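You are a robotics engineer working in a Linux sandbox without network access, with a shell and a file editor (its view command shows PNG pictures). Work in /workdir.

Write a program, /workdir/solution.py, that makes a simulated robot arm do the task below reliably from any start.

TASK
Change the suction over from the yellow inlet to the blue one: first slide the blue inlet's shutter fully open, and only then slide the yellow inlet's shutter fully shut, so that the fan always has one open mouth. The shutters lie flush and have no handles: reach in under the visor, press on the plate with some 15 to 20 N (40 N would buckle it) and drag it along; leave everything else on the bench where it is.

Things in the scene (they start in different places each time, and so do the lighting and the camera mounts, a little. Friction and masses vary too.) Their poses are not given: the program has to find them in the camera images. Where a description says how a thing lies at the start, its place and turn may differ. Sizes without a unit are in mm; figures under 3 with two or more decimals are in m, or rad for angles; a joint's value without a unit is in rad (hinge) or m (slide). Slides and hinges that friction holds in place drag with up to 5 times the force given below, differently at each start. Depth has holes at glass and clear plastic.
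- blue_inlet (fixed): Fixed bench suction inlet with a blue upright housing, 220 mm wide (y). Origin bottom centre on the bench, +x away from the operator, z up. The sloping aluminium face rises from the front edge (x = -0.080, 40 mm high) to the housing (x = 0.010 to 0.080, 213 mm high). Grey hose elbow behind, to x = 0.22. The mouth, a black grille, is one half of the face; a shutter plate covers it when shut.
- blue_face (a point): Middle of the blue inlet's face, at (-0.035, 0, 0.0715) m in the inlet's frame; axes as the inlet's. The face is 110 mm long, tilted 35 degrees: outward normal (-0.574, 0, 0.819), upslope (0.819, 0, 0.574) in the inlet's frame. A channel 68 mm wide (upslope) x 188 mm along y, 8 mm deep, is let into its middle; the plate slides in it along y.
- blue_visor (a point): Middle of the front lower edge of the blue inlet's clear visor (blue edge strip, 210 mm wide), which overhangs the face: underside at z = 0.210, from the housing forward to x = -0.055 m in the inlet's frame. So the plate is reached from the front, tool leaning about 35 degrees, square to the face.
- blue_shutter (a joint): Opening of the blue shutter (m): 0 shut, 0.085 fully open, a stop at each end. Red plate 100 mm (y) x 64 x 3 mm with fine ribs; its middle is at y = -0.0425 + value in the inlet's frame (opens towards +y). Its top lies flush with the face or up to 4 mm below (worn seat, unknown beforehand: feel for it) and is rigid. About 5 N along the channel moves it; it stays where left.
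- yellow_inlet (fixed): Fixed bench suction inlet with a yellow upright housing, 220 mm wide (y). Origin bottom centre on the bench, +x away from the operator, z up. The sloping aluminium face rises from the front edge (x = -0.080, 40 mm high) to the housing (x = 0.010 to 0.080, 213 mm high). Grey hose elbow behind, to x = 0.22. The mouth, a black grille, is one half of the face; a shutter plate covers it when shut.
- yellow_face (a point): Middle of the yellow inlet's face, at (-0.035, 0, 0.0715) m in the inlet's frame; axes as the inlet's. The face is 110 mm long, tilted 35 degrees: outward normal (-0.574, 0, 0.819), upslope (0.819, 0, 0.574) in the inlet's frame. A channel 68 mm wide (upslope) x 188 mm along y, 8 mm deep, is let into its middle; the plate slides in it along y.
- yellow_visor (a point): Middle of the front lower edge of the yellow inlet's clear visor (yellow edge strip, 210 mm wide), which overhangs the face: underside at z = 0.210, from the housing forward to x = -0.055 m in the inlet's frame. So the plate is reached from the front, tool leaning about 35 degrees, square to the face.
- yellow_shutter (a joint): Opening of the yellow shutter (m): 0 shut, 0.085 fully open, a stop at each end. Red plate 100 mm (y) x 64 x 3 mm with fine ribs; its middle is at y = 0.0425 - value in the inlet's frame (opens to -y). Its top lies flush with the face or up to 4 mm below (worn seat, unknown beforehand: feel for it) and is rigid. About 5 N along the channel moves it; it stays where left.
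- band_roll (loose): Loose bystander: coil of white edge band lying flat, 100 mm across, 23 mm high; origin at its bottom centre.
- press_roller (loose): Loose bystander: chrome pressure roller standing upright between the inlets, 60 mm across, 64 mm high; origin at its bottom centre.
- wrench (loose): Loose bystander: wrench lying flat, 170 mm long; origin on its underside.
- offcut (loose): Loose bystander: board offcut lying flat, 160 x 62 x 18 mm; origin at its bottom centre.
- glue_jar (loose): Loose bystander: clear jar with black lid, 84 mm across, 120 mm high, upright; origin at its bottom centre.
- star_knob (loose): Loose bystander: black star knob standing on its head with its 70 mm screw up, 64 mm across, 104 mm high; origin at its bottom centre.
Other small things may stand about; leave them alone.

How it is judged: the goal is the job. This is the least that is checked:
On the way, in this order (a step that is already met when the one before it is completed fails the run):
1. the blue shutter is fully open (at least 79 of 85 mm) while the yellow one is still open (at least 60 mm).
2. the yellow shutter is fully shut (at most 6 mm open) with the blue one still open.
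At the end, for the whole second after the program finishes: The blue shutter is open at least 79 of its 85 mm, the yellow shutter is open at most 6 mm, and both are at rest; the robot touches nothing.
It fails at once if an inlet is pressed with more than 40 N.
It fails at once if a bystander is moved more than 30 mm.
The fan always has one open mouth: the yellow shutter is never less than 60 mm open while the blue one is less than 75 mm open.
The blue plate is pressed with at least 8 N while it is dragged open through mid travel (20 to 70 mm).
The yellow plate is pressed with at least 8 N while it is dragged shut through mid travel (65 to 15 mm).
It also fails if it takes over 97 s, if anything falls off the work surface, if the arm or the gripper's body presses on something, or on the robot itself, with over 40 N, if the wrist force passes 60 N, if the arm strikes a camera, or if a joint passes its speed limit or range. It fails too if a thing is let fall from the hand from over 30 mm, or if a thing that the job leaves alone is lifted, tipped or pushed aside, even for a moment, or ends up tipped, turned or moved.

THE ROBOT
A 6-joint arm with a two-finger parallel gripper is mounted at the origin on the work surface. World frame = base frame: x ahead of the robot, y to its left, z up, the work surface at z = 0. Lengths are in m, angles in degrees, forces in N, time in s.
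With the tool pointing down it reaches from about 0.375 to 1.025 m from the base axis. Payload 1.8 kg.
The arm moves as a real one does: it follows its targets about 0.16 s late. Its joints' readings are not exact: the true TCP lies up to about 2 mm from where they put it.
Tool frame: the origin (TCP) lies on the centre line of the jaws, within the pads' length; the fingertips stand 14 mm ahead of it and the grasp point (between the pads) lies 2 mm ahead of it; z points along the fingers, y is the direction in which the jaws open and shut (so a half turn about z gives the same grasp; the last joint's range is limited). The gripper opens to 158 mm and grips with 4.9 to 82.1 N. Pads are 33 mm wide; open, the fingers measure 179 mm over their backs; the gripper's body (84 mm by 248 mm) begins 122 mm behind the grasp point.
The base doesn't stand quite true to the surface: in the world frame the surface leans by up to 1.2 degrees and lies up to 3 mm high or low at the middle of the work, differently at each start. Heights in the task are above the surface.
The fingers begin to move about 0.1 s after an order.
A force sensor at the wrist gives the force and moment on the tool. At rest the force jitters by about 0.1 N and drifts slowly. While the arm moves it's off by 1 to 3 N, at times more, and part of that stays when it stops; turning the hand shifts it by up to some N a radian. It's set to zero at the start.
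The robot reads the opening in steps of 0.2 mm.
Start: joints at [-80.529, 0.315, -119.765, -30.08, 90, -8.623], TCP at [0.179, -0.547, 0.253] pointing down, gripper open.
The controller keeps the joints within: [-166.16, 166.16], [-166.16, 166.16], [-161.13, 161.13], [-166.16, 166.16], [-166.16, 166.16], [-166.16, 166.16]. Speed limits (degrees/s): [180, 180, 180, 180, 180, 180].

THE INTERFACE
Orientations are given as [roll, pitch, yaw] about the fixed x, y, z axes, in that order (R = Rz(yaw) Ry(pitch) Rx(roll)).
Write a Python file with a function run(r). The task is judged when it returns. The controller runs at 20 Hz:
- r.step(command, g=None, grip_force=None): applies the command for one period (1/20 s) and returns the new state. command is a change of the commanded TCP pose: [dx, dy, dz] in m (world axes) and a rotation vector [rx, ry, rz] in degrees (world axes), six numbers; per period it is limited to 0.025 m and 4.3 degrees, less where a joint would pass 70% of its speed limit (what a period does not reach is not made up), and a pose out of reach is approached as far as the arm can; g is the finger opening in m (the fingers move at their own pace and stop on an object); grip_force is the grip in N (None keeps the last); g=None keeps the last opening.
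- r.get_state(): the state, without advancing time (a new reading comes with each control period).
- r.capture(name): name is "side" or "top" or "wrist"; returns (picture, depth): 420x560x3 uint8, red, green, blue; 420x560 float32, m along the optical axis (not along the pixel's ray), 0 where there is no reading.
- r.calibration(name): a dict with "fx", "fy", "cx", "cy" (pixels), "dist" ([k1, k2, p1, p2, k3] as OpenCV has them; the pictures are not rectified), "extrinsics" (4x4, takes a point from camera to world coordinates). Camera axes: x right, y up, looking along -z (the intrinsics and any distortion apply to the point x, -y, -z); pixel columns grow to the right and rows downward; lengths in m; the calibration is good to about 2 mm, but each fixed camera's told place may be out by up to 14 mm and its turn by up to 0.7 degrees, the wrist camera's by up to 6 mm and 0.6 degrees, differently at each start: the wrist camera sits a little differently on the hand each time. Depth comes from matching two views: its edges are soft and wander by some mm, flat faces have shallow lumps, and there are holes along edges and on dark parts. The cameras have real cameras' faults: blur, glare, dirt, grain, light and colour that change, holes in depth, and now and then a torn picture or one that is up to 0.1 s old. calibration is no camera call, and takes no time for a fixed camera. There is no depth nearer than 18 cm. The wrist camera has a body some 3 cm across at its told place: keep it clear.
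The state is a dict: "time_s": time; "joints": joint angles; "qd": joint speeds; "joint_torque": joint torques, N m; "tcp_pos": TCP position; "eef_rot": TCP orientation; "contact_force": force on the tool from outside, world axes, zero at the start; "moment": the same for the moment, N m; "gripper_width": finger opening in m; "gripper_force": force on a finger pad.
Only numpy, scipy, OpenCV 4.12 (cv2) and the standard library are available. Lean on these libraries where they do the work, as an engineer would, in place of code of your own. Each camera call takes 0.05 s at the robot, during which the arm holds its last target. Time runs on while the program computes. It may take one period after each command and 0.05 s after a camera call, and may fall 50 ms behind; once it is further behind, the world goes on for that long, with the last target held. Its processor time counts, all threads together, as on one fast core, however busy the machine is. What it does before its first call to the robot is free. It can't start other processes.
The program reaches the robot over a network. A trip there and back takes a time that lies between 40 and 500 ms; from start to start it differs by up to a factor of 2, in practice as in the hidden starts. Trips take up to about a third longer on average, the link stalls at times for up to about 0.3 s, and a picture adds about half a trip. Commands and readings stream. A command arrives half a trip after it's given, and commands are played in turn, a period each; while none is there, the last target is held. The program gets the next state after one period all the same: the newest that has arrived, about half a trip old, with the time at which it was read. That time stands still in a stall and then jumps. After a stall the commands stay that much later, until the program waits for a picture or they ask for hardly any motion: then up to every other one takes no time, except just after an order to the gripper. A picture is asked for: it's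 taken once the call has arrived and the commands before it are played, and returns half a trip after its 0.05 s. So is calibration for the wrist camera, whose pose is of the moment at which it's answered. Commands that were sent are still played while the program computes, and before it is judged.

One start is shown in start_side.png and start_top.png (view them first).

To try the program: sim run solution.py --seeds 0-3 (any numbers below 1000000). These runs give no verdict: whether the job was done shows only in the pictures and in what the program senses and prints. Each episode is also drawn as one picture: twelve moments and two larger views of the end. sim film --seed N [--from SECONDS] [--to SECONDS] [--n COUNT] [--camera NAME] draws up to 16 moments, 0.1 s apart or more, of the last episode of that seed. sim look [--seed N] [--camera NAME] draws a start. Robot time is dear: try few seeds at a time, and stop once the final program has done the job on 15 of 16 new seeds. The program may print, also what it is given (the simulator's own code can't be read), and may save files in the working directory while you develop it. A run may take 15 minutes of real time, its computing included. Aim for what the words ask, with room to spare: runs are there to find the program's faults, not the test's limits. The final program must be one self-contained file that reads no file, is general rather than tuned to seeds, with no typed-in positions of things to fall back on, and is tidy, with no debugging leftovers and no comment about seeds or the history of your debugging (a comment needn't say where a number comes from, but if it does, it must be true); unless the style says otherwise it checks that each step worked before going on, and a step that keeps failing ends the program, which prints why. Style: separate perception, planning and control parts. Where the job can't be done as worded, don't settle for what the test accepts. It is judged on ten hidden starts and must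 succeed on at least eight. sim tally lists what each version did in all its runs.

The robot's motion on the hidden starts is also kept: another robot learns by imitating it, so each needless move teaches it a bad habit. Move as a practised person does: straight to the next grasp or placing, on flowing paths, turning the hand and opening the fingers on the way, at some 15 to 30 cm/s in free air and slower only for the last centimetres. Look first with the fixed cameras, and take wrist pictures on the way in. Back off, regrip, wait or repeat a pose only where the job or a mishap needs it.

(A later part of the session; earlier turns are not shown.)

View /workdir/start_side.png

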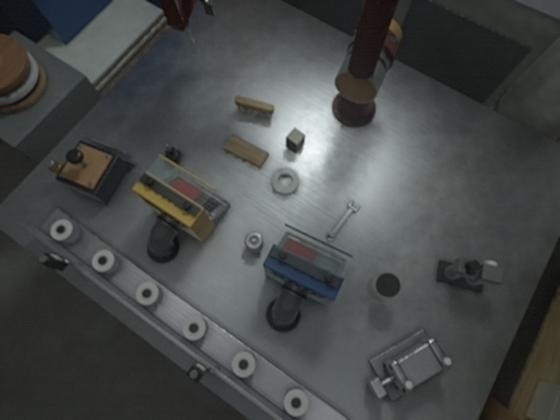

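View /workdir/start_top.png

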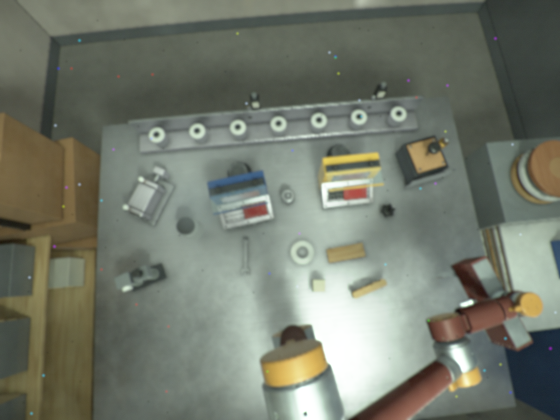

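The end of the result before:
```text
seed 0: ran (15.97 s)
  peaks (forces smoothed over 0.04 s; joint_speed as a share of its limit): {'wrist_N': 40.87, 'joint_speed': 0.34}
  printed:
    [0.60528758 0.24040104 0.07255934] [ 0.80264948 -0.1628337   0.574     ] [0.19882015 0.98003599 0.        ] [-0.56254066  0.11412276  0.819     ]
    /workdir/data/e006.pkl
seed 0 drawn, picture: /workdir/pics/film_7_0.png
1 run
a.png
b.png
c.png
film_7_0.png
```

```bash
cd /workdir; cat > lg.py <<'E'
import pickle,sys,cv2,numpy as np
from scipy.spatial.transform import Rotation as R
np.set_printoptions(precision=1,suppress=True,linewidth=200,floatmode='fixed')
log,pics=pickle.load(open(sys.argv[1],'rb'))
a,b,st=(int(x) for x in sys.argv[2:5])
ref=log[int(sys.argv[5])] if len(sys.argv)>5 else log[-1]
M=R.from_euler('xyz',ref[2]['eef_rot'],degrees=True).as_matrix()*[1,-1,-1]
if len(sys.argv)>6: M=np.array(eval(sys.argv[6])).T
for i in range(a,min(b,len(log)),st):
    c,d,s=log[i]
    print(i,'%.2f'%s['time_s'],'cmd',(c-ref[0])@M*1e3,'tcp',(s['tcp_pos']-ref[2]['tcp_pos'])@M*1e3,'F',s['contact_force']@M,'q',s['joints'],'w %.1f'%(s['gripper_width']*1e3))
w=[p for p in pics if p[0]=='wrist']
print([(p[5],round(p[3]['time_s'],2),round(p[4]['time_s'],2)) for p in w])
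cv2.imwrite('pics/a.png',np.vstack([np.hstack([p[1][...,::-1],cv2.applyColorMap(np.clip((p[2]-.15)/.3*255,0,255).astype('u1'),cv2.COLORMAP_TURBO)]) for p in w[:5]]))
E
python3 lg.py data/e006.pkl 0 90 6 -1 "[[.8026,-.1628,.574],[.1988,.98,0],[-.5625,.1141,.819]]"; python3 lg.py data/e006.pkl 88 400 1 -1 "[[.8026,-.1628,.574],[.1988,.98,0],[-.5625,.1141,.819]]"
```

View /workdir/pics/a.png

View /workdir/pics/film_7_0.png

```text
0 0.29 cmd [-118.9 -818.2  180.6] tcp [-128.6 -810.8  175.0] F [-1.3  0.5 -1.7] q [ -80.5    0.6 -120.4  -29.7   90.0   -8.6] w 157.9
6 0.59 cmd [-107.9 -808.5  178.2] tcp [-127.3 -810.7  176.1] F [-3.2  0.1 -0.7] q [ -80.5    0.4 -120.3  -29.7   90.0   -8.6] w 113.1
12 0.89 cmd [ -84.4 -783.1  173.6] tcp [-102.0 -803.0  179.3] F [-1.7 -1.3 -0.7] q [ -78.7   -1.3 -120.5  -30.2   90.6   -8.4] w 23.4
18 1.19 cmd [ -54.7 -739.1  168.5] tcp [ -76.3 -770.2  173.3] F [-0.8 -0.1 -1.2] q [ -75.6   -4.4 -122.7  -30.6   91.6   -7.9] w 0.5
24 1.49 cmd [ -25.2 -674.4  164.6] tcp [ -46.2 -719.6  168.5] F [-0.5  1.1 -0.8] q [ -71.1   -9.5 -126.3  -31.2   92.8   -7.1] w 0.5
30 1.79 cmd [  -0.8 -589.8  162.2] tcp [ -17.6 -648.5  165.6] F [-3.0  0.2 -0.4] q [ -64.9  -16.6 -131.1  -31.7   93.9   -5.3] w 0.5
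36 2.09 cmd [  15.5 -489.7  160.4] tcp [   4.6 -558.7  163.9] F [-0.9  0.4 -0.8] q [ -56.3  -25.3 -136.7  -32.2   94.4   -1.7] w 0.5
42 2.39 cmd [  23.1 -382.0  156.9] tcp [  18.9 -454.8  161.7] F [-2.0 -1.2 -1.1] q [ -44.0  -33.6 -142.2  -33.4   93.7    5.0] w 0.5
48 2.69 cmd [  23.3 -276.3  149.3] tcp [  24.1 -347.1  157.4] F [-2.1  0.3 -0.5] q [ -27.6  -37.8 -146.4  -37.7   90.2   15.1] w 0.5
54 2.99 cmd [  18.7 -182.5  135.3] tcp [  24.0 -244.2  150.5] F [-0.8 -2.1 -0.4] q [  -9.5  -35.1 -149.0  -46.3   84.7   26.0] w 0.5
60 3.29 cmd [  12.3 -108.1  114.2] tcp [  18.6 -155.6  134.9] F [-1.0  0.3 -1.4] q [   5.6  -25.7 -149.7  -58.0   79.0   34.0] w 0.5
66 3.59 cmd [  6.3 -56.7  87.0] tcp [  7.6 -88.9 110.2] F [-2.6  0.8 -0.4] q [  15.5  -13.6 -149.6  -70.8   74.7   37.3] w 0.5
72 3.89 cmd [  2.4 -27.5  56.8] tcp [  2.8 -44.1  82.1] F [-1.7  0.6 -2.0] q [  20.6   -1.7 -148.7  -83.5   72.1   36.9] w 0.5
78 4.19 cmd [  0.5 -15.1  29.0] tcp [ -0.1 -20.0  52.1] F [-0.4 -0.8 -1.3] q [  22.5    8.8 -147.7  -95.0   71.1   34.1] w 0.5
84 4.49 cmd [  0.0 -12.1   9.5] tcp [-1.6 -9.9 26.5] F [-1.8  1.0 -1.3] q [  22.7   16.9 -146.8 -103.9   70.9   30.8] w 0.5
[(90, 4.74, 4.88), (110, 5.92, 6.07), (231, 12.18, 12.34), (243, 13.0, 13.14), (268, 14.45, 14.59)]
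88 4.69 cmd [ -0.0 -12.0   4.1] tcp [-2.7 -6.5 15.4] F [-2.0 -0.5 -0.2] q [  22.6   20.3 -146.3 -107.8   70.9   29.1] w 0.5
89 4.74 cmd [ -0.0 -12.0   3.8] tcp [-2.5 -6.8 13.0] F [-1.0 -0.3 -0.7] q [  22.5   21.0 -146.2 -108.5   70.9   28.8] w 0.5
90 4.98 cmd [ -0.0 -12.0   3.8] tcp [-2.0 -9.5  6.3] F [-1.2  0.3 -1.0] q [  22.1   22.4 -146.0 -109.9   70.9   28.1] w 0.5
91 5.03 cmd [ -0.0 -12.0   3.8] tcp [-1.8 -9.9  6.0] F [-1.6  0.0 -1.1] q [  22.0   22.5 -146.0 -110.0   70.9   28.0] w 0.5
92 5.08 cmd [ -0.0 -12.0   3.8] tcp [ -1.6 -10.3   5.7] F [-1.6  0.1 -1.1] q [  22.0   22.5 -146.0 -110.0   70.9   28.0] w 0.5
93 5.13 cmd [ -0.0 -12.0   3.8] tcp [ -1.6 -10.5   5.5] F [-2.1 -0.1 -0.9] q [  21.9   22.5 -146.0 -110.0   70.9   28.0] w 0.5
94 5.18 cmd [ -0.0 -12.0   3.8] tcp [ -1.5 -10.7   5.4] F [-1.6 -0.2 -1.0] q [  21.9   22.5 -146.0 -110.0   70.9   28.0] w 0.5
95 5.23 cmd [ -0.0 -12.0   3.8] tcp [ -1.5 -10.9   5.2] F [-1.4 -0.1 -0.8] q [  21.9   22.5 -146.0 -110.0   70.9   28.0] w 0.5
96 5.28 cmd [ -0.0 -12.0   3.8] tcp [ -1.5 -11.0   5.1] F [-1.4  0.0 -0.9] q [  21.9   22.6 -146.0 -110.0   70.9   28.0] w 0.5
97 5.33 cmd [ -0.0 -12.0   3.8] tcp [ -1.5 -11.1   5.1] F [-1.5  0.1 -0.8] q [  21.9   22.6 -146.0 -110.0   70.9   28.0] w 0.5
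98 5.38 cmd [ -0.0 -12.0   3.8] tcp [ -1.6 -11.1   5.0] F [-1.5  0.3 -0.8] q [  21.9   22.6 -146.0 -110.0   70.9   28.0] w 0.5
99 5.43 cmd [ -0.0 -12.0   3.8] tcp [ -1.6 -11.2   5.0] F [-1.6  0.2 -0.8] q [  21.9   22.6 -146.0 -110.0   70.9   28.0] w 0.5
100 5.48 cmd [ -0.0 -12.0   3.8] tcp [ -1.6 -11.2   4.9] F [-1.5  0.1 -0.7] q [  21.9   22.6 -146.0 -110.0   70.9   28.0] w 0.5
101 5.53 cmd [ -0.0 -12.0   3.8] tcp [ -1.6 -11.3   4.9] F [-1.4  0.0 -0.7] q [  21.9   22.6 -146.0 -110.0   70.9   28.0] w 0.5
102 5.58 cmd [ -0.0 -12.0   3.8] tcp [ -1.5 -11.4   4.9] F [-1.5  0.1 -0.7] q [  21.9   22.6 -146.0 -110.0   70.9   28.0] w 0.5
103 5.63 cmd [ -0.0 -12.0   3.8] tcp [ -1.5 -11.4   4.9] F [-1.6  0.2 -0.7] q [  21.9   22.6 -146.0 -110.0   70.9   28.0] w 0.5
104 5.68 cmd [ -0.0 -12.0   3.8] tcp [ -1.5 -11.4   4.9] F [-1.3  0.3 -0.7] q [  21.9   22.6 -146.0 -110.0   70.9   28.0] w 0.5
105 5.73 cmd [ -0.0 -12.0   3.8] tcp [ -1.5 -11.5   4.9] F [-1.2  0.1 -0.7] q [  21.9   22.6 -146.0 -110.0   70.9   28.0] w 0.5
106 5.78 cmd [ -0.0 -12.0   3.8] tcp [ -1.5 -11.5   4.9] F [-1.5  0.1 -0.8] q [  21.9   22.6 -146.0 -110.0   70.9   28.0] w 0.5
107 5.83 cmd [ -0.0 -12.0   3.8] tcp [ -1.5 -11.5   4.9] F [-1.5  0.1 -0.8] q [  21.9   22.6 -146.0 -110.0   70.9   28.0] w 0.5
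108 5.88 cmd [ -0.0 -12.0   3.8] tcp [ -1.5 -11.5   4.8] F [-1.4  0.1 -0.7] q [  21.9   22.6 -146.0 -110.0   70.8   28.0] w 0.5
109 5.92 cmd [ -0.0 -12.0   3.8] tcp [ -1.5 -11.5   4.9] F [-1.4  0.2 -0.8] q [  21.9   22.6 -146.0 -110.0   70.8   28.0] w 0.5
110 6.17 cmd [ -0.0 -12.0   3.1] tcp [ -1.5 -11.5   4.8] F [-1.5  0.2 -0.8] q [  21.9   22.6 -146.0 -110.0   70.8   28.0] w 0.5
111 6.22 cmd [ -0.0 -12.0   0.9] tcp [ -1.5 -11.5   4.8] F [-1.6  0.1 -0.8] q [  21.9   22.6 -146.0 -110.0   70.8   28.0] w 0.5
112 6.28 cmd [ -0.0 -12.0  -2.5] tcp [ -1.5 -11.5   4.8] F [-1.5  0.1 -0.5] q [  21.9   22.6 -146.0 -110.0   70.8   28.0] w 0.5
113 6.33 cmd [ -0.0 -12.0  -7.0] tcp [ -1.4 -11.3   4.6] F [-1.7 -0.2  0.5] q [  21.9   22.7 -145.9 -110.1   70.8   27.9] w 0.5
114 6.38 cmd [ -0.0 -12.0 -12.2] tcp [ -1.0 -11.3   3.6] F [-1.4  0.2 -0.3] q [  21.8   22.9 -145.9 -110.3   70.8   27.9] w 0.5
115 6.42 cmd [ -0.0 -12.0 -18.0] tcp [ -0.6 -11.5   1.5] F [-2.3 -0.2 -0.1] q [  21.7   23.4 -145.7 -110.7   70.8   27.8] w 0.5
116 6.47 cmd [ -0.0 -12.0 -24.2] tcp [ -0.5 -11.7  -1.8] F [-1.9  0.1  0.5] q [  21.6   24.1 -145.5 -111.2   70.8   27.7] w 0.5
117 6.53 cmd [ -0.0 -12.0 -30.7] tcp [ -0.5 -11.8  -6.1] F [-2.0 -1.2  0.1] q [  21.4   24.9 -145.2 -111.8   70.9   27.5] w 0.5
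118 6.58 cmd [ -0.0 -12.0 -37.1] tcp [ -0.8 -11.8 -11.3] F [-2.3 -0.6  0.1] q [  21.2   25.9 -144.9 -112.5   71.1   27.3] w 0.5
119 6.62 cmd [ -0.0 -12.0 -43.3] tcp [ -0.9 -11.8 -17.0] F [-1.8 -0.0  0.0] q [  21.0   27.1 -144.5 -113.3   71.2   27.1] w 0.5
120 6.67 cmd [ -0.0 -12.0 -49.2] tcp [ -0.9 -11.9 -23.1] F [-0.7 -0.2 -0.4] q [  20.7   28.2 -144.1 -114.1   71.3   26.9] w 0.5
121 6.72 cmd [ -0.0 -12.0 -54.4] tcp [ -1.0 -11.9 -29.5] F [-0.4 -0.0 -0.5] q [  20.5   29.5 -143.6 -114.9   71.4   26.7] w 0.5
122 6.78 cmd [ -0.0 -12.0 -58.8] tcp [ -1.2 -12.0 -35.8] F [-1.9 -0.4 -1.0] q [  20.2   30.7 -143.2 -115.7   71.5   26.5] w 0.5
123 6.83 cmd [ -0.0 -12.0 -62.2] tcp [ -1.3 -12.1 -42.0] F [-0.5 -0.3 -1.5] q [  20.0   31.8 -142.7 -116.4   71.7   26.3] w 0.5
124 6.88 cmd [ -0.0 -12.0 -64.4] tcp [ -1.5 -12.2 -47.9] F [-0.1 -0.1 -0.4] q [  19.8   32.9 -142.3 -117.1   71.8   26.1] w 0.5
125 6.92 cmd [ -0.0 -12.0 -65.2] tcp [ -1.6 -12.3 -53.1] F [-1.8  0.2  0.4] q [  19.6   33.8 -141.9 -117.6   71.9   25.9] w 0.5
126 6.97 cmd [ -0.0 -12.0 -65.2] tcp [ -1.8 -12.3 -57.6] F [-1.0  0.0 -1.1] q [  19.4   34.6 -141.5 -118.1   72.0   25.8] w 0.5
127 7.03 cmd [ -0.0 -12.0 -65.2] tcp [ -2.0 -12.3 -60.9] F [-1.3 -0.3 -1.6] q [  19.3   35.2 -141.2 -118.4   72.1   25.7] w 0.5
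128 7.08 cmd [ -0.0 -12.0 -65.2] tcp [ -2.1 -12.2 -62.9] F [-1.4  0.1 -1.1] q [  19.2   35.6 -141.1 -118.7   72.1   25.6] w 0.5
129 7.12 cmd [ -0.0 -12.0 -65.2] tcp [ -2.0 -12.0 -63.8] F [-1.5  0.2 -0.7] q [  19.2   35.8 -141.0 -118.8   72.2   25.6] w 0.5
130 7.17 cmd [ -0.0 -12.0 -65.2] tcp [ -1.7 -11.8 -64.0] F [-1.6  0.4 -0.5] q [  19.2   35.8 -140.9 -118.9   72.2   25.6] w 0.5
131 7.22 cmd [ -0.0 -12.0 -65.2] tcp [ -1.5 -11.6 -64.0] F [-1.5  0.3 -0.7] q [  19.2   35.8 -140.9 -119.0   72.2   25.5] w 0.5
132 7.28 cmd [ -0.0 -12.0 -65.7] tcp [ -1.3 -11.5 -63.9] F [-1.6  0.1 -0.9] q [  19.2   35.8 -140.9 -119.0   72.2   25.5] w 0.5
133 7.33 cmd [ -0.0 -12.0 -66.2] tcp [ -1.3 -11.4 -63.8] F [-1.3  0.3 -0.8] q [  19.2   35.8 -140.9 -119.0   72.2   25.5] w 0.5
134 7.38 cmd [ -0.0 -12.0 -66.7] tcp [ -1.3 -11.4 -63.8] F [-1.4  0.1 -1.0] q [  19.2   35.8 -140.9 -119.0   72.2   25.5] w 0.5
135 7.42 cmd [ -0.0 -12.0 -67.2] tcp [ -1.1 -11.2 -63.9] F [-1.6  0.1 -0.3] q [  19.2   35.9 -140.9 -119.1   72.3   25.5] w 0.5
136 7.47 cmd [ -0.0 -12.0 -67.7] tcp [ -1.2 -11.1 -64.2] F [-1.6  0.3 -0.7] q [  19.2   35.9 -140.9 -119.1   72.3   25.5] w 0.5
137 7.53 cmd [ -0.0 -12.0 -68.2] tcp [ -1.4 -11.0 -64.8] F [-1.6  0.5 -0.8] q [  19.2   36.0 -140.8 -119.1   72.3   25.5] w 0.5
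138 7.58 cmd [ -0.0 -12.0 -68.7] tcp [ -1.4 -11.2 -65.3] F [-1.5  0.3 -1.2] q [  19.1   36.1 -140.8 -119.2   72.3   25.5] w 0.5
139 7.62 cmd [ -0.0 -12.0 -69.2] tcp [ -1.4 -11.3 -65.9] F [-1.8  0.1 -1.1] q [  19.1   36.2 -140.7 -119.2   72.3   25.5] w 0.5
140 7.67 cmd [ -0.0 -12.0 -69.7] tcp [ -1.5 -11.3 -66.5] F [-1.8  0.2 -0.7] q [  19.1   36.3 -140.7 -119.3   72.3   25.4] w 0.5
141 7.72 cmd [ -0.0 -12.0 -70.2] tcp [ -1.5 -11.4 -67.0] F [-1.9  0.3 -0.8] q [  19.0   36.4 -140.7 -119.3   72.3   25.4] w 0.5
142 7.78 cmd [ -0.0 -12.0 -70.7] tcp [ -1.5 -11.4 -67.6] F [-1.5  0.3 -0.8] q [  19.0   36.5 -140.6 -119.4   72.3   25.4] w 0.5
143 7.83 cmd [ -0.0 -12.0 -71.2] tcp [ -1.5 -11.4 -68.1] F [-1.5  0.4 -1.0] q [  19.0   36.6 -140.6 -119.4   72.3   25.4] w 0.5
144 7.88 cmd [ -0.0 -12.0 -71.7] tcp [ -1.5 -11.4 -68.6] F [-1.3  0.6 -0.6] q [  19.0   36.7 -140.5 -119.4   72.4   25.4] w 0.5
145 7.92 cmd [ -0.0 -12.0 -72.2] tcp [ -1.5 -11.4 -69.1] F [-1.3  0.7 -0.3] q [  19.0   36.7 -140.5 -119.5   72.4   25.4] w 0.5
146 7.97 cmd [ -0.0 -12.0 -72.7] tcp [ -1.5 -11.4 -69.6] F [-1.7 -0.0 -0.7] q [  19.0   36.8 -140.4 -119.5   72.4   25.4] w 0.5
147 8.03 cmd [ -0.0 -12.0 -73.2] tcp [ -1.5 -11.4 -70.1] F [-1.6  0.1 -1.0] q [  18.9   36.9 -140.4 -119.6   72.4   25.3] w 0.5
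148 8.07 cmd [ -0.0 -12.0 -73.7] tcp [ -1.5 -11.4 -70.6] F [-1.5  0.5 -0.8] q [  18.9   37.0 -140.4 -119.6   72.4   25.3] w 0.5
149 8.12 cmd [ -0.0 -12.0 -74.2] tcp [ -1.5 -11.4 -71.1] F [-1.6  0.1 -0.4] q [  18.9   37.1 -140.3 -119.7   72.4   25.3] w 0.5
150 8.17 cmd [ -0.0 -12.0 -74.7] tcp [ -1.5 -11.4 -71.5] F [-1.7  0.1 -0.4] q [  18.9   37.2 -140.3 -119.7   72.4   25.3] w 0.5
151 8.22 cmd [ -0.0 -12.0 -75.2] tcp [ -1.5 -11.4 -72.1] F [-1.4  0.2 -0.4] q [  18.9   37.3 -140.2 -119.8   72.4   25.3] w 0.5
152 8.28 cmd [ -0.0 -12.0 -75.7] tcp [ -1.5 -11.4 -72.6] F [-1.4  0.1 -0.8] q [  18.8   37.3 -140.2 -119.8   72.4   25.3] w 0.5
153 8.32 cmd [ -0.0 -12.0 -76.2] tcp [ -1.6 -11.4 -73.1] F [-1.2 -0.5 -0.5] q [  18.8   37.4 -140.1 -119.9   72.4   25.2] w 0.5
154 8.38 cmd [ -0.0 -12.0 -76.7] tcp [ -1.5 -11.4 -73.6] F [-1.5 -0.3 -0.7] q [  18.8   37.5 -140.1 -119.9   72.5   25.2] w 0.5
155 8.43 cmd [ -0.0 -12.0 -77.2] tcp [ -1.6 -11.4 -74.1] F [-1.4 -0.1 -0.5] q [  18.8   37.6 -140.0 -120.0   72.5   25.2] w 0.5
156 8.47 cmd [ -0.0 -12.0 -77.7] tcp [ -1.6 -11.4 -74.6] F [-1.5 -0.1 -0.3] q [  18.8   37.7 -140.0 -120.0   72.5   25.2] w 0.5
157 8.53 cmd [ -0.0 -12.0 -78.2] tcp [ -1.5 -11.4 -75.1] F [-1.7  0.4 -0.7] q [  18.8   37.8 -140.0 -120.1   72.5   25.2] w 0.5
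158 8.57 cmd [ -0.0 -12.0 -78.7] tcp [ -1.6 -11.4 -75.6] F [-1.6 -0.0 -1.0] q [  18.7   37.9 -139.9 -120.1   72.5   25.2] w 0.5
159 8.62 cmd [ -0.0 -12.0 -79.2] tcp [ -1.6 -11.4 -76.1] F [-1.5 -0.5 -1.1] q [  18.7   37.9 -139.9 -120.1   72.5   25.1] w 0.5
160 8.68 cmd [ -0.0 -12.0 -79.7] tcp [ -1.6 -11.4 -76.6] F [-1.6 -0.1 -1.0] q [  18.7   38.0 -139.8 -120.2   72.5   25.1] w 0.5
161 8.72 cmd [ -0.0 -12.0 -80.2] tcp [ -1.6 -11.4 -77.1] F [-1.0  0.2 -0.7] q [  18.7   38.1 -139.8 -120.2   72.5   25.1] w 0.5
162 8.78 cmd [ -0.0 -12.0 -80.7] tcp [ -1.5 -11.4 -77.6] F [-0.9  0.2 -1.2] q [  18.7   38.2 -139.7 -120.3   72.5   25.1] w 0.5
163 8.82 cmd [ -0.0 -12.0 -81.2] tcp [ -1.6 -11.4 -78.1] F [-1.8  0.2 -1.1] q [  18.7   38.3 -139.7 -120.3   72.5   25.1] w 0.5
164 8.88 cmd [ -0.0 -12.0 -81.7] tcp [ -1.6 -11.4 -78.6] F [-1.8  0.0 -1.0] q [  18.6   38.4 -139.6 -120.4   72.5   25.1] w 0.5
165 8.93 cmd [ -0.0 -12.0 -82.2] tcp [ -1.6 -11.4 -79.1] F [-1.5 -0.0 -0.3] q [  18.6   38.5 -139.6 -120.4   72.6   25.0] w 0.5
166 8.97 cmd [ -0.0 -12.0 -82.7] tcp [ -1.5 -11.4 -79.6] F [-1.3 -0.4 -0.4] q [  18.6   38.5 -139.6 -120.5   72.6   25.0] w 0.5
167 9.03 cmd [ -0.0 -12.0 -83.2] tcp [ -1.6 -11.4 -80.1] F [-1.3 -0.1 -0.4] q [  18.6   38.6 -139.5 -120.5   72.6   25.0] w 0.5
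168 9.07 cmd [ -0.0 -12.0 -83.7] tcp [ -1.6 -11.4 -80.6] F [-1.4 -0.2 -0.5] q [  18.6   38.7 -139.5 -120.5   72.6   25.0] w 0.5
169 9.12 cmd [ -0.0 -12.0 -84.2] tcp [ -1.6 -11.4 -81.1] F [-1.3 -0.0 -0.5] q [  18.5   38.8 -139.4 -120.6   72.6   25.0] w 0.5
170 9.18 cmd [ -0.0 -12.0 -84.7] tcp [ -1.6 -11.4 -81.6] F [-1.5 -0.0 -0.7] q [  18.5   38.9 -139.4 -120.6   72.6   25.0] w 0.5
171 9.22 cmd [ -0.0 -12.0 -85.2] tcp [ -1.6 -11.4 -82.1] F [-1.8 -0.1 -0.9] q [  18.5   39.0 -139.3 -120.7   72.6   25.0] w 0.5
172 9.28 cmd [ -0.0 -12.0 -85.7] tcp [ -1.6 -11.4 -82.6] F [-1.3  0.1 -0.5] q [  18.5   39.0 -139.3 -120.7   72.6   24.9] w 0.5
173 9.32 cmd [ -0.0 -12.0 -86.2] tcp [ -1.5 -11.4 -83.1] F [-1.3  0.2 -0.8] q [  18.5   39.1 -139.2 -120.8   72.6   24.9] w 0.5
174 9.38 cmd [ -0.0 -12.0 -86.7] tcp [ -1.6 -11.4 -83.6] F [-1.3  0.1 -0.6] q [  18.5   39.2 -139.2 -120.8   72.6   24.9] w 0.5
175 9.43 cmd [ -0.0 -12.0 -87.2] tcp [ -1.6 -11.4 -84.1] F [-1.2  0.2 -0.4] q [  18.4   39.3 -139.1 -120.8   72.7   24.9] w 0.5
176 9.45 cmd [ -0.0 -12.0 -87.7] tcp [ -1.6 -11.4 -84.3] F [-1.3  0.2 -0.5] q [  18.4   39.3 -139.1 -120.9   72.7   24.9] w 0.5
177 9.53 cmd [ -0.0 -12.0 -88.2] tcp [ -1.6 -11.4 -85.1] F [-1.6  0.2 -0.9] q [  18.4   39.5 -139.1 -120.9   72.7   24.9] w 0.5
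178 9.57 cmd [ -0.0 -12.0 -88.7] tcp [ -1.6 -11.4 -85.6] F [-1.4  0.1 -1.0] q [  18.4   39.5 -139.0 -121.0   72.7   24.8] w 0.5
179 9.62 cmd [ -0.0 -12.0 -89.2] tcp [ -1.6 -11.4 -86.1] F [-0.9  0.2 -0.9] q [  18.4   39.6 -139.0 -121.0   72.7   24.8] w 0.5
180 9.68 cmd [ -0.0 -12.0 -89.7] tcp [ -1.6 -11.4 -86.5] F [-1.1 -0.3 -0.6] q [  18.4   39.7 -138.9 -121.0   72.7   24.8] w 0.5
181 9.72 cmd [ -0.0 -12.0 -90.2] tcp [ -1.5 -11.4 -86.9] F [-1.8 -0.0 -0.9] q [  18.3   39.8 -138.9 -121.1   72.7   24.8] w 0.5
182 9.78 cmd [ -0.0 -12.0 -90.7] tcp [ -1.5 -11.4 -87.3] F [-1.5  0.1 -0.7] q [  18.3   39.8 -138.8 -121.1   72.7   24.8] w 0.5
183 9.82 cmd [ -0.0 -12.0 -91.2] tcp [ -1.5 -11.4 -87.8] F [-1.3  0.1 -0.9] q [  18.3   39.9 -138.8 -121.2   72.7   24.8] w 0.5
184 9.87 cmd [ -0.0 -12.0 -91.7] tcp [ -1.5 -11.4 -88.3] F [-1.6 -0.1 -0.7] q [  18.3   40.0 -138.8 -121.2   72.7   24.8] w 0.5
185 9.93 cmd [ -0.0 -12.0 -92.2] tcp [ -1.5 -11.4 -88.8] F [-1.6  0.2 -0.9] q [  18.3   40.1 -138.7 -121.2   72.7   24.7] w 0.5
186 9.97 cmd [ -0.0 -12.0 -92.7] tcp [ -1.6 -11.4 -89.3] F [-1.9  0.1 -0.4] q [  18.3   40.2 -138.7 -121.3   72.8   24.7] w 0.5
187 10.03 cmd [ -0.0 -12.0 -93.2] tcp [ -1.6 -11.4 -89.8] F [-2.0  0.5 -1.1] q [  18.2   40.2 -138.6 -121.3   72.8   24.7] w 0.5
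188 10.07 cmd [ -0.0 -12.0 -93.7] tcp [ -1.6 -11.4 -90.3] F [-1.6  0.4 -0.6] q [  18.2   40.3 -138.6 -121.4   72.8   24.7] w 0.5
189 10.12 cmd [ -0.0 -12.0 -94.2] tcp [ -1.6 -11.4 -90.8] F [-1.6  0.4 -1.0] q [  18.2   40.4 -138.5 -121.4   72.8   24.7] w 0.5
190 10.18 cmd [ -0.0 -12.0 -94.7] tcp [ -1.6 -11.4 -91.3] F [-1.5  0.4 -0.6] q [  18.2   40.5 -138.5 -121.4   72.8   24.7] w 0.5
191 10.22 cmd [ -0.0 -12.0 -95.2] tcp [ -1.6 -11.4 -91.8] F [-1.8  0.3 -0.3] q [  18.2   40.6 -138.4 -121.5   72.8   24.7] w 0.5
192 10.28 cmd [ -0.0 -12.0 -95.7] tcp [ -1.6 -11.4 -92.3] F [-1.6 -0.3 -0.5] q [  18.2   40.6 -138.4 -121.5   72.8   24.6] w 0.5
193 10.32 cmd [ -0.0 -12.0 -96.2] tcp [ -1.6 -11.4 -92.8] F [-1.3  0.0 -0.8] q [  18.1   40.7 -138.3 -121.6   72.8   24.6] w 0.5
194 10.38 cmd [ -0.0 -12.0 -96.7] tcp [ -1.6 -11.4 -93.3] F [-1.4 -0.1 -0.8] q [  18.1   40.8 -138.3 -121.6   72.8   24.6] w 0.5
195 10.42 cmd [ -0.0 -12.0 -97.2] tcp [ -1.6 -11.4 -93.8] F [-1.4  0.2 -0.4] q [  18.1   40.9 -138.3 -121.6   72.8   24.6] w 0.5
196 10.47 cmd [ -0.0 -12.0 -97.7] tcp [ -1.6 -11.4 -94.3] F [-1.2  0.1 -0.7] q [  18.1   41.0 -138.2 -121.7   72.8   24.6] w 0.5
197 10.53 cmd [ -0.0 -12.0 -98.2] tcp [ -1.6 -11.4 -94.8] F [-1.3  0.1 -0.6] q [  18.1   41.1 -138.2 -121.7   72.9   24.6] w 0.5
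198 10.57 cmd [ -0.0 -12.0 -98.7] tcp [ -1.6 -11.4 -95.3] F [-1.4 -0.1 -0.5] q [  18.0   41.1 -138.1 -121.7   72.9   24.5] w 0.5
199 10.62 cmd [ -0.0 -12.0 -99.2] tcp [ -1.6 -11.4 -95.8] F [-1.1 -0.1 -0.8] q [  18.0   41.2 -138.1 -121.8   72.9   24.5] w 0.5
200 10.68 cmd [ -0.0 -12.0 -99.7] tcp [ -1.6 -11.4 -96.3] F [-1.0 -0.1 -0.4] q [  18.0   41.3 -138.0 -121.8   72.9   24.5] w 0.5
201 10.72 cmd [  -0.0  -12.0 -100.2] tcp [ -1.6 -11.4 -96.8] F [-1.2 -0.1 -0.7] q [  18.0   41.4 -138.0 -121.9   72.9   24.5] w 0.5
202 10.78 cmd [  -0.0  -12.0 -100.7] tcp [ -1.6 -11.4 -97.3] F [-1.6 -0.3 -0.3] q [  18.0   41.5 -137.9 -121.9   72.9   24.5] w 0.5
203 10.82 cmd [  -0.0  -12.0 -101.2] tcp [ -1.6 -11.4 -97.8] F [-1.5 -0.4 -0.7] q [  18.0   41.5 -137.9 -121.9   72.9   24.5] w 0.5
204 10.88 cmd [  -0.0  -12.0 -101.7] tcp [ -1.5 -11.4 -98.0] F [-2.5 -0.8  3.9] q [  18.0   41.6 -137.9 -122.0   72.9   24.5] w 0.5
205 10.93 cmd [  -0.0  -12.0 -101.7] tcp [ -1.5 -11.4 -98.1] F [-3.6 -1.7  8.1] q [  18.0   41.7 -137.8 -122.1   72.9   24.4] w 0.5
206 10.97 cmd [  -0.0  -12.0 -101.7] tcp [ -1.5 -11.4 -98.2] F [-4.7 -2.5 12.2] q [  18.0   41.7 -137.8 -122.2   72.9   24.4] w 0.5
207 11.03 cmd [  -0.0  -12.0 -101.7] tcp [ -1.5 -11.4 -98.2] F [-5.4 -3.1 15.8] q [  18.0   41.8 -137.8 -122.3   72.9   24.4] w 0.5
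208 11.07 cmd [  -0.0  -12.0 -101.7] tcp [ -1.5 -11.4 -98.2] F [-6.2 -3.4 17.7] q [  18.0   41.8 -137.8 -122.4   72.8   24.4] w 0.5
209 11.12 cmd [  -0.0  -12.0 -101.7] tcp [ -1.5 -11.4 -98.3] F [-6.3 -3.7 18.8] q [  18.0   41.9 -137.8 -122.4   72.8   24.4] w 0.5
210 11.18 cmd [  -0.0  -12.0 -101.7] tcp [ -1.5 -11.4 -98.3] F [-6.6 -3.8 19.3] q [  18.0   41.9 -137.8 -122.5   72.8   24.4] w 0.5
211 11.22 cmd [  -0.0  -12.0 -101.7] tcp [ -1.5 -11.4 -98.3] F [-6.3 -3.8 19.5] q [  18.0   41.9 -137.8 -122.5   72.8   24.4] w 0.5
212 11.28 cmd [  -0.0  -12.0 -101.7] tcp [ -1.5 -11.3 -98.3] F [-6.6 -3.9 19.6] q [  18.0   41.9 -137.8 -122.5   72.8   24.4] w 0.5
213 11.32 cmd [  -0.0  -12.0 -101.7] tcp [ -1.5 -11.4 -98.3] F [-6.6 -3.8 19.6] q [  18.0   41.9 -137.8 -122.5   72.8   24.4] w 0.5
214 11.38 cmd [  -0.0  -12.0 -101.7] tcp [ -1.5 -11.3 -98.3] F [-6.6 -4.0 19.5] q [  18.0   41.9 -137.8 -122.5   72.8   24.4] w 0.5
215 11.43 cmd [  -0.0  -12.0 -101.9] tcp [ -1.5 -11.4 -98.3] F [-6.5 -3.9 19.6] q [  18.0   41.9 -137.8 -122.5   72.8   24.4] w 0.5
216 11.47 cmd [  -0.0  -12.0 -101.9] tcp [ -1.5 -11.3 -98.3] F [-6.5 -3.9 19.5] q [  18.0   41.9 -137.8 -122.5   72.8   24.4] w 0.5
217 11.53 cmd [  -0.0  -12.0 -101.9] tcp [ -1.5 -11.3 -98.3] F [-6.5 -3.9 19.6] q [  18.0   41.9 -137.8 -122.5   72.8   24.4] w 0.5
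218 11.57 cmd [  -0.0  -12.0 -101.9] tcp [ -1.5 -11.3 -98.3] F [-6.6 -4.0 20.3] q [  18.0   41.9 -137.8 -122.5   72.8   24.4] w 0.5
219 11.62 cmd [  -0.0  -12.0 -101.9] tcp [ -1.5 -11.3 -98.3] F [-6.7 -4.1 21.1] q [  18.0   41.9 -137.8 -122.5   72.8   24.4] w 0.5
220 11.68 cmd [  -0.0  -12.0 -101.9] tcp [ -1.5 -11.3 -98.3] F [-6.7 -4.3 21.4] q [  18.0   41.9 -137.8 -122.5   72.8   24.4] w 0.5
221 11.72 cmd [  -0.0  -12.0 -101.9] tcp [ -1.5 -11.3 -98.3] F [-6.7 -4.2 21.5] q [  18.0   41.9 -137.8 -122.5   72.8   24.3] w 0.5
222 11.78 cmd [  -0.0  -12.0 -101.9] tcp [ -1.5 -11.3 -98.3] F [-6.7 -4.1 21.6] q [  18.0   41.9 -137.8 -122.5   72.8   24.3] w 0.5
223 11.82 cmd [  -0.0  -12.0 -101.9] tcp [ -1.5 -11.3 -98.3] F [-6.6 -4.1 21.6] q [  18.0   41.9 -137.8 -122.5   72.8   24.3] w 0.5
224 11.88 cmd [  -0.0  -12.0 -101.9] tcp [ -1.5 -11.3 -98.3] F [-6.8 -4.2 21.6] q [  18.0   41.9 -137.8 -122.5   72.8   24.3] w 0.5
225 11.93 cmd [  -0.0  -12.0 -101.9] tcp [ -1.5 -11.3 -98.3] F [-6.8 -4.2 21.7] q [  18.0   41.9 -137.8 -122.5   72.8   24.3] w 0.5
226 11.97 cmd [  -0.0  -12.0 -101.9] tcp [ -1.5 -11.3 -98.3] F [-6.7 -4.3 21.5] q [  18.0   41.9 -137.8 -122.5   72.8   24.3] w 0.5
227 12.03 cmd [  -0.0  -12.0 -101.9] tcp [ -1.5 -11.3 -98.3] F [-6.8 -4.2 21.5] q [  18.0   41.9 -137.8 -122.5   72.8   24.3] w 0.5
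228 12.07 cmd [  -0.0  -12.0 -101.9] tcp [ -1.5 -11.3 -98.3] F [-6.8 -4.1 21.6] q [  18.0   41.9 -137.8 -122.5   72.8   24.3] w 0.5
229 12.12 cmd [  -0.0  -12.0 -101.9] tcp [ -1.5 -11.3 -98.3] F [-6.7 -4.2 21.6] q [  18.0   41.9 -137.8 -122.5   72.8   24.3] w 0.5
230 12.18 cmd [  -0.0  -12.0 -101.9] tcp [ -1.5 -11.3 -98.3] F [-6.7 -4.2 21.6] q [  18.0   41.9 -137.8 -122.5   72.8   24.3] w 0.5
231 12.45 cmd [  -0.0  -10.5 -101.8] tcp [ -1.5 -11.3 -98.3] F [-6.8 -4.2 21.6] q [  18.0   41.9 -137.8 -122.5   72.8   24.3] w 0.5
232 12.50 cmd [  -0.0   -9.0 -101.6] tcp [ -1.5 -11.3 -98.3] F [-6.6 -4.2 21.6] q [  18.0   41.9 -137.8 -122.5   72.8   24.3] w 0.5
233 12.55 cmd [  -0.0   -7.5 -101.5] tcp [ -1.5 -11.3 -98.3] F [-6.9 -4.2 21.8] q [  18.0   41.9 -137.8 -122.5   72.8   24.3] w 0.5
234 12.60 cmd [  -0.0   -6.0 -101.3] tcp [ -1.5 -11.3 -98.3] F [-8.3 -5.0 23.7] q [  18.0   41.9 -137.8 -122.5   72.8   24.3] w 0.5
235 12.65 cmd [  -0.0   -4.5 -101.1] tcp [ -1.4 -11.3 -98.4] F [-10.2  -6.2  26.1] q [  18.0   41.9 -137.8 -122.5   72.8   24.3] w 0.5
236 12.70 cmd [  -0.0   -3.0 -100.8] tcp [ -1.4 -11.3 -98.4] F [-12.0  -8.0  27.9] q [  18.0   41.9 -137.8 -122.5   72.8   24.4] w 0.5
237 12.75 cmd [  -0.0   -1.5 -100.4] tcp [ -1.4 -11.3 -98.4] F [-12.8  -9.1  30.1] q [  18.1   41.9 -137.8 -122.4   72.6   24.5] w 0.5
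238 12.80 cmd [  -0.0   -0.0 -100.0] tcp [ -1.4 -11.2 -98.4] F [-13.2 -10.4  32.6] q [  18.2   41.9 -137.7 -122.2   72.3   24.7] w 0.5
239 12.85 cmd [  -0.0   -0.0 -100.0] tcp [ -1.4 -11.1 -98.4] F [-13.4 -12.2  35.7] q [  18.3   41.9 -137.7 -122.1   72.1   24.8] w 0.5
240 12.90 cmd [  -0.0   -0.0 -100.0] tcp [ -1.5 -10.8 -98.4] F [-13.1 -13.5  37.1] q [  18.5   41.9 -137.6 -122.0   71.8   24.9] w 0.5
241 12.95 cmd [  -0.0   -0.0 -100.0] tcp [ -1.5  -9.7 -98.3] F [-12.0 -13.4  36.7] q [  18.6   41.8 -137.5 -121.8   71.7   25.1] w 0.5
242 13.00 cmd [  -0.0   -0.0 -100.0] tcp [ -1.5  -8.6 -98.3] F [-11.8 -12.9  35.5] q [  18.7   41.8 -137.4 -121.7   71.7   25.1] w 0.5
243 13.25 cmd [ -0.0  -0.0 -99.3] tcp [ -1.5  -7.9 -98.3] F [-11.9 -12.9  35.8] q [  18.8   41.8 -137.4 -121.6   71.6   25.2] w 0.5
244 13.30 cmd [ -0.0  -0.0 -97.2] tcp [ -1.5  -7.9 -98.3] F [-12.0 -13.0  35.6] q [  18.8   41.8 -137.4 -121.6   71.6   25.2] w 0.5
245 13.35 cmd [ -0.0  -0.0 -93.9] tcp [ -1.5  -7.9 -98.3] F [-11.8 -12.9  35.4] q [  18.8   41.8 -137.4 -121.5   71.6   25.2] w 0.5
246 13.40 cmd [ -0.0  -0.0 -89.6] tcp [ -1.5  -7.9 -98.2] F [-11.8 -12.7  32.5] q [  18.8   41.7 -137.4 -121.5   71.6   25.3] w 0.5
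247 13.45 cmd [ -0.0  -0.0 -84.4] tcp [ -1.5  -7.9 -98.1] F [-11.6 -12.1  25.9] q [  18.8   41.6 -137.4 -121.2   71.6   25.3] w 0.5
248 13.50 cmd [ -0.0  -0.0 -78.4] tcp [ -1.4  -7.9 -97.9] F [ -9.5 -10.6  10.2] q [  18.8   41.4 -137.4 -120.8   71.6   25.4] w 0.5
249 13.55 cmd [ -0.0  -0.0 -71.8] tcp [  0.0  -3.0 -96.2] F [-2.0  5.1 -4.3] q [  18.9   40.9 -137.2 -120.4   72.4   25.6] w 0.5
250 13.60 cmd [ -0.0  -0.0 -64.8] tcp [  2.1  -1.9 -91.1] F [-1.9  1.5 -0.8] q [  19.1   40.2 -137.5 -120.2   72.2   25.7] w 0.5
251 13.65 cmd [ -0.0  -0.0 -57.5] tcp [  1.7  -1.8 -86.2] F [-1.6 -0.3 -1.6] q [  19.3   39.4 -137.9 -119.7   72.1   25.9] w 0.5
252 13.70 cmd [ -0.0  -0.0 -50.0] tcp [  0.8  -1.6 -80.2] F [-2.1 -0.5 -1.5] q [  19.5   38.4 -138.5 -119.1   72.0   26.1] w 0.5
253 13.75 cmd [ -0.0  -0.0 -42.5] tcp [  1.0  -0.9 -73.3] F [-1.7  1.1 -0.4] q [  19.8   37.3 -139.1 -118.5   71.9   26.3] w 0.5
254 13.80 cmd [ -0.0  -0.0 -35.2] tcp [  1.3  -0.9 -66.3] F [-1.2 -1.9  0.2] q [  20.1   36.1 -139.7 -117.8   71.8   26.5] w 0.5
255 13.85 cmd [ -0.0  -0.0 -28.2] tcp [  1.4  -0.7 -59.0] F [-1.9 -0.2 -0.3] q [  20.3   34.8 -140.3 -117.1   71.6   26.8] w 0.5
256 13.90 cmd [ -0.0  -0.0 -21.6] tcp [  1.4  -0.5 -51.6] F [-1.9 -1.0 -0.3] q [  20.6   33.5 -140.8 -116.3   71.5   27.0] w 0.5
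257 13.95 cmd [ -0.0  -0.0 -15.6] tcp [  1.5  -0.4 -44.1] F [-2.3 -0.7  0.5] q [  20.9   32.1 -141.4 -115.5   71.3   27.3] w 0.5
258 14.00 cmd [ -0.0  -0.0 -10.4] tcp [  1.7  -0.3 -36.8] F [-1.2  0.7  1.1] q [  21.2   30.8 -142.0 -114.6   71.2   27.5] w 0.5
259 14.05 cmd [-0.0 -0.0 -6.1] tcp [  1.8  -0.2 -29.7] F [-2.0  0.8 -0.2] q [  21.5   29.5 -142.5 -113.8   71.1   27.8] w 0.5
260 14.10 cmd [-0.0 -0.0 -2.8] tcp [  1.9  -0.1 -23.0] F [-1.1  0.7  1.1] q [  21.7   28.2 -142.9 -112.9   70.9   28.0] w 0.5
261 14.15 cmd [-0.0 -0.0 -0.7] tcp [  2.0  -0.0 -17.0] F [-1.9  1.6 -0.2] q [  22.0   27.1 -143.3 -112.1   70.8   28.2] w 0.5
262 14.20 cmd [0.0 0.0 0.0] tcp [  2.1   0.0 -11.6] F [-1.5  0.4 -0.1] q [  22.2   26.1 -143.7 -111.4   70.7   28.4] w 0.5
263 14.25 cmd [0.0 0.0 0.0] tcp [ 2.1  0.1 -7.1] F [-1.2 -0.1 -0.6] q [  22.4   25.2 -144.0 -110.8   70.6   28.6] w 0.5
264 14.30 cmd [0.0 0.0 0.0] tcp [ 1.9 -0.1 -3.8] F [-1.1  0.5 -0.0] q [  22.5   24.5 -144.2 -110.3   70.5   28.7] w 0.5
265 14.35 cmd [0.0 0.0 0.0] tcp [ 1.3  0.0 -1.6] F [-1.4  0.2 -0.3] q [  22.7   24.1 -144.4 -109.9   70.4   28.8] w 0.5
266 14.40 cmd [0.0 0.0 0.0] tcp [ 0.6  0.0 -0.5] F [-1.2 -0.4 -0.9] q [  22.8   23.8 -144.5 -109.6   70.4   28.9] w 0.5
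267 14.45 cmd [0.0 0.0 0.0] tcp [0.0 0.0 0.0] F [-1.6  0.1 -0.9] q [  22.8   23.7 -144.5 -109.5   70.3   28.9] w 0.5
[(90, 4.74, 4.88), (110, 5.92, 6.07), (231, 12.18, 12.34), (243, 13.0, 13.14), (268, 14.45, 14.59)]
```

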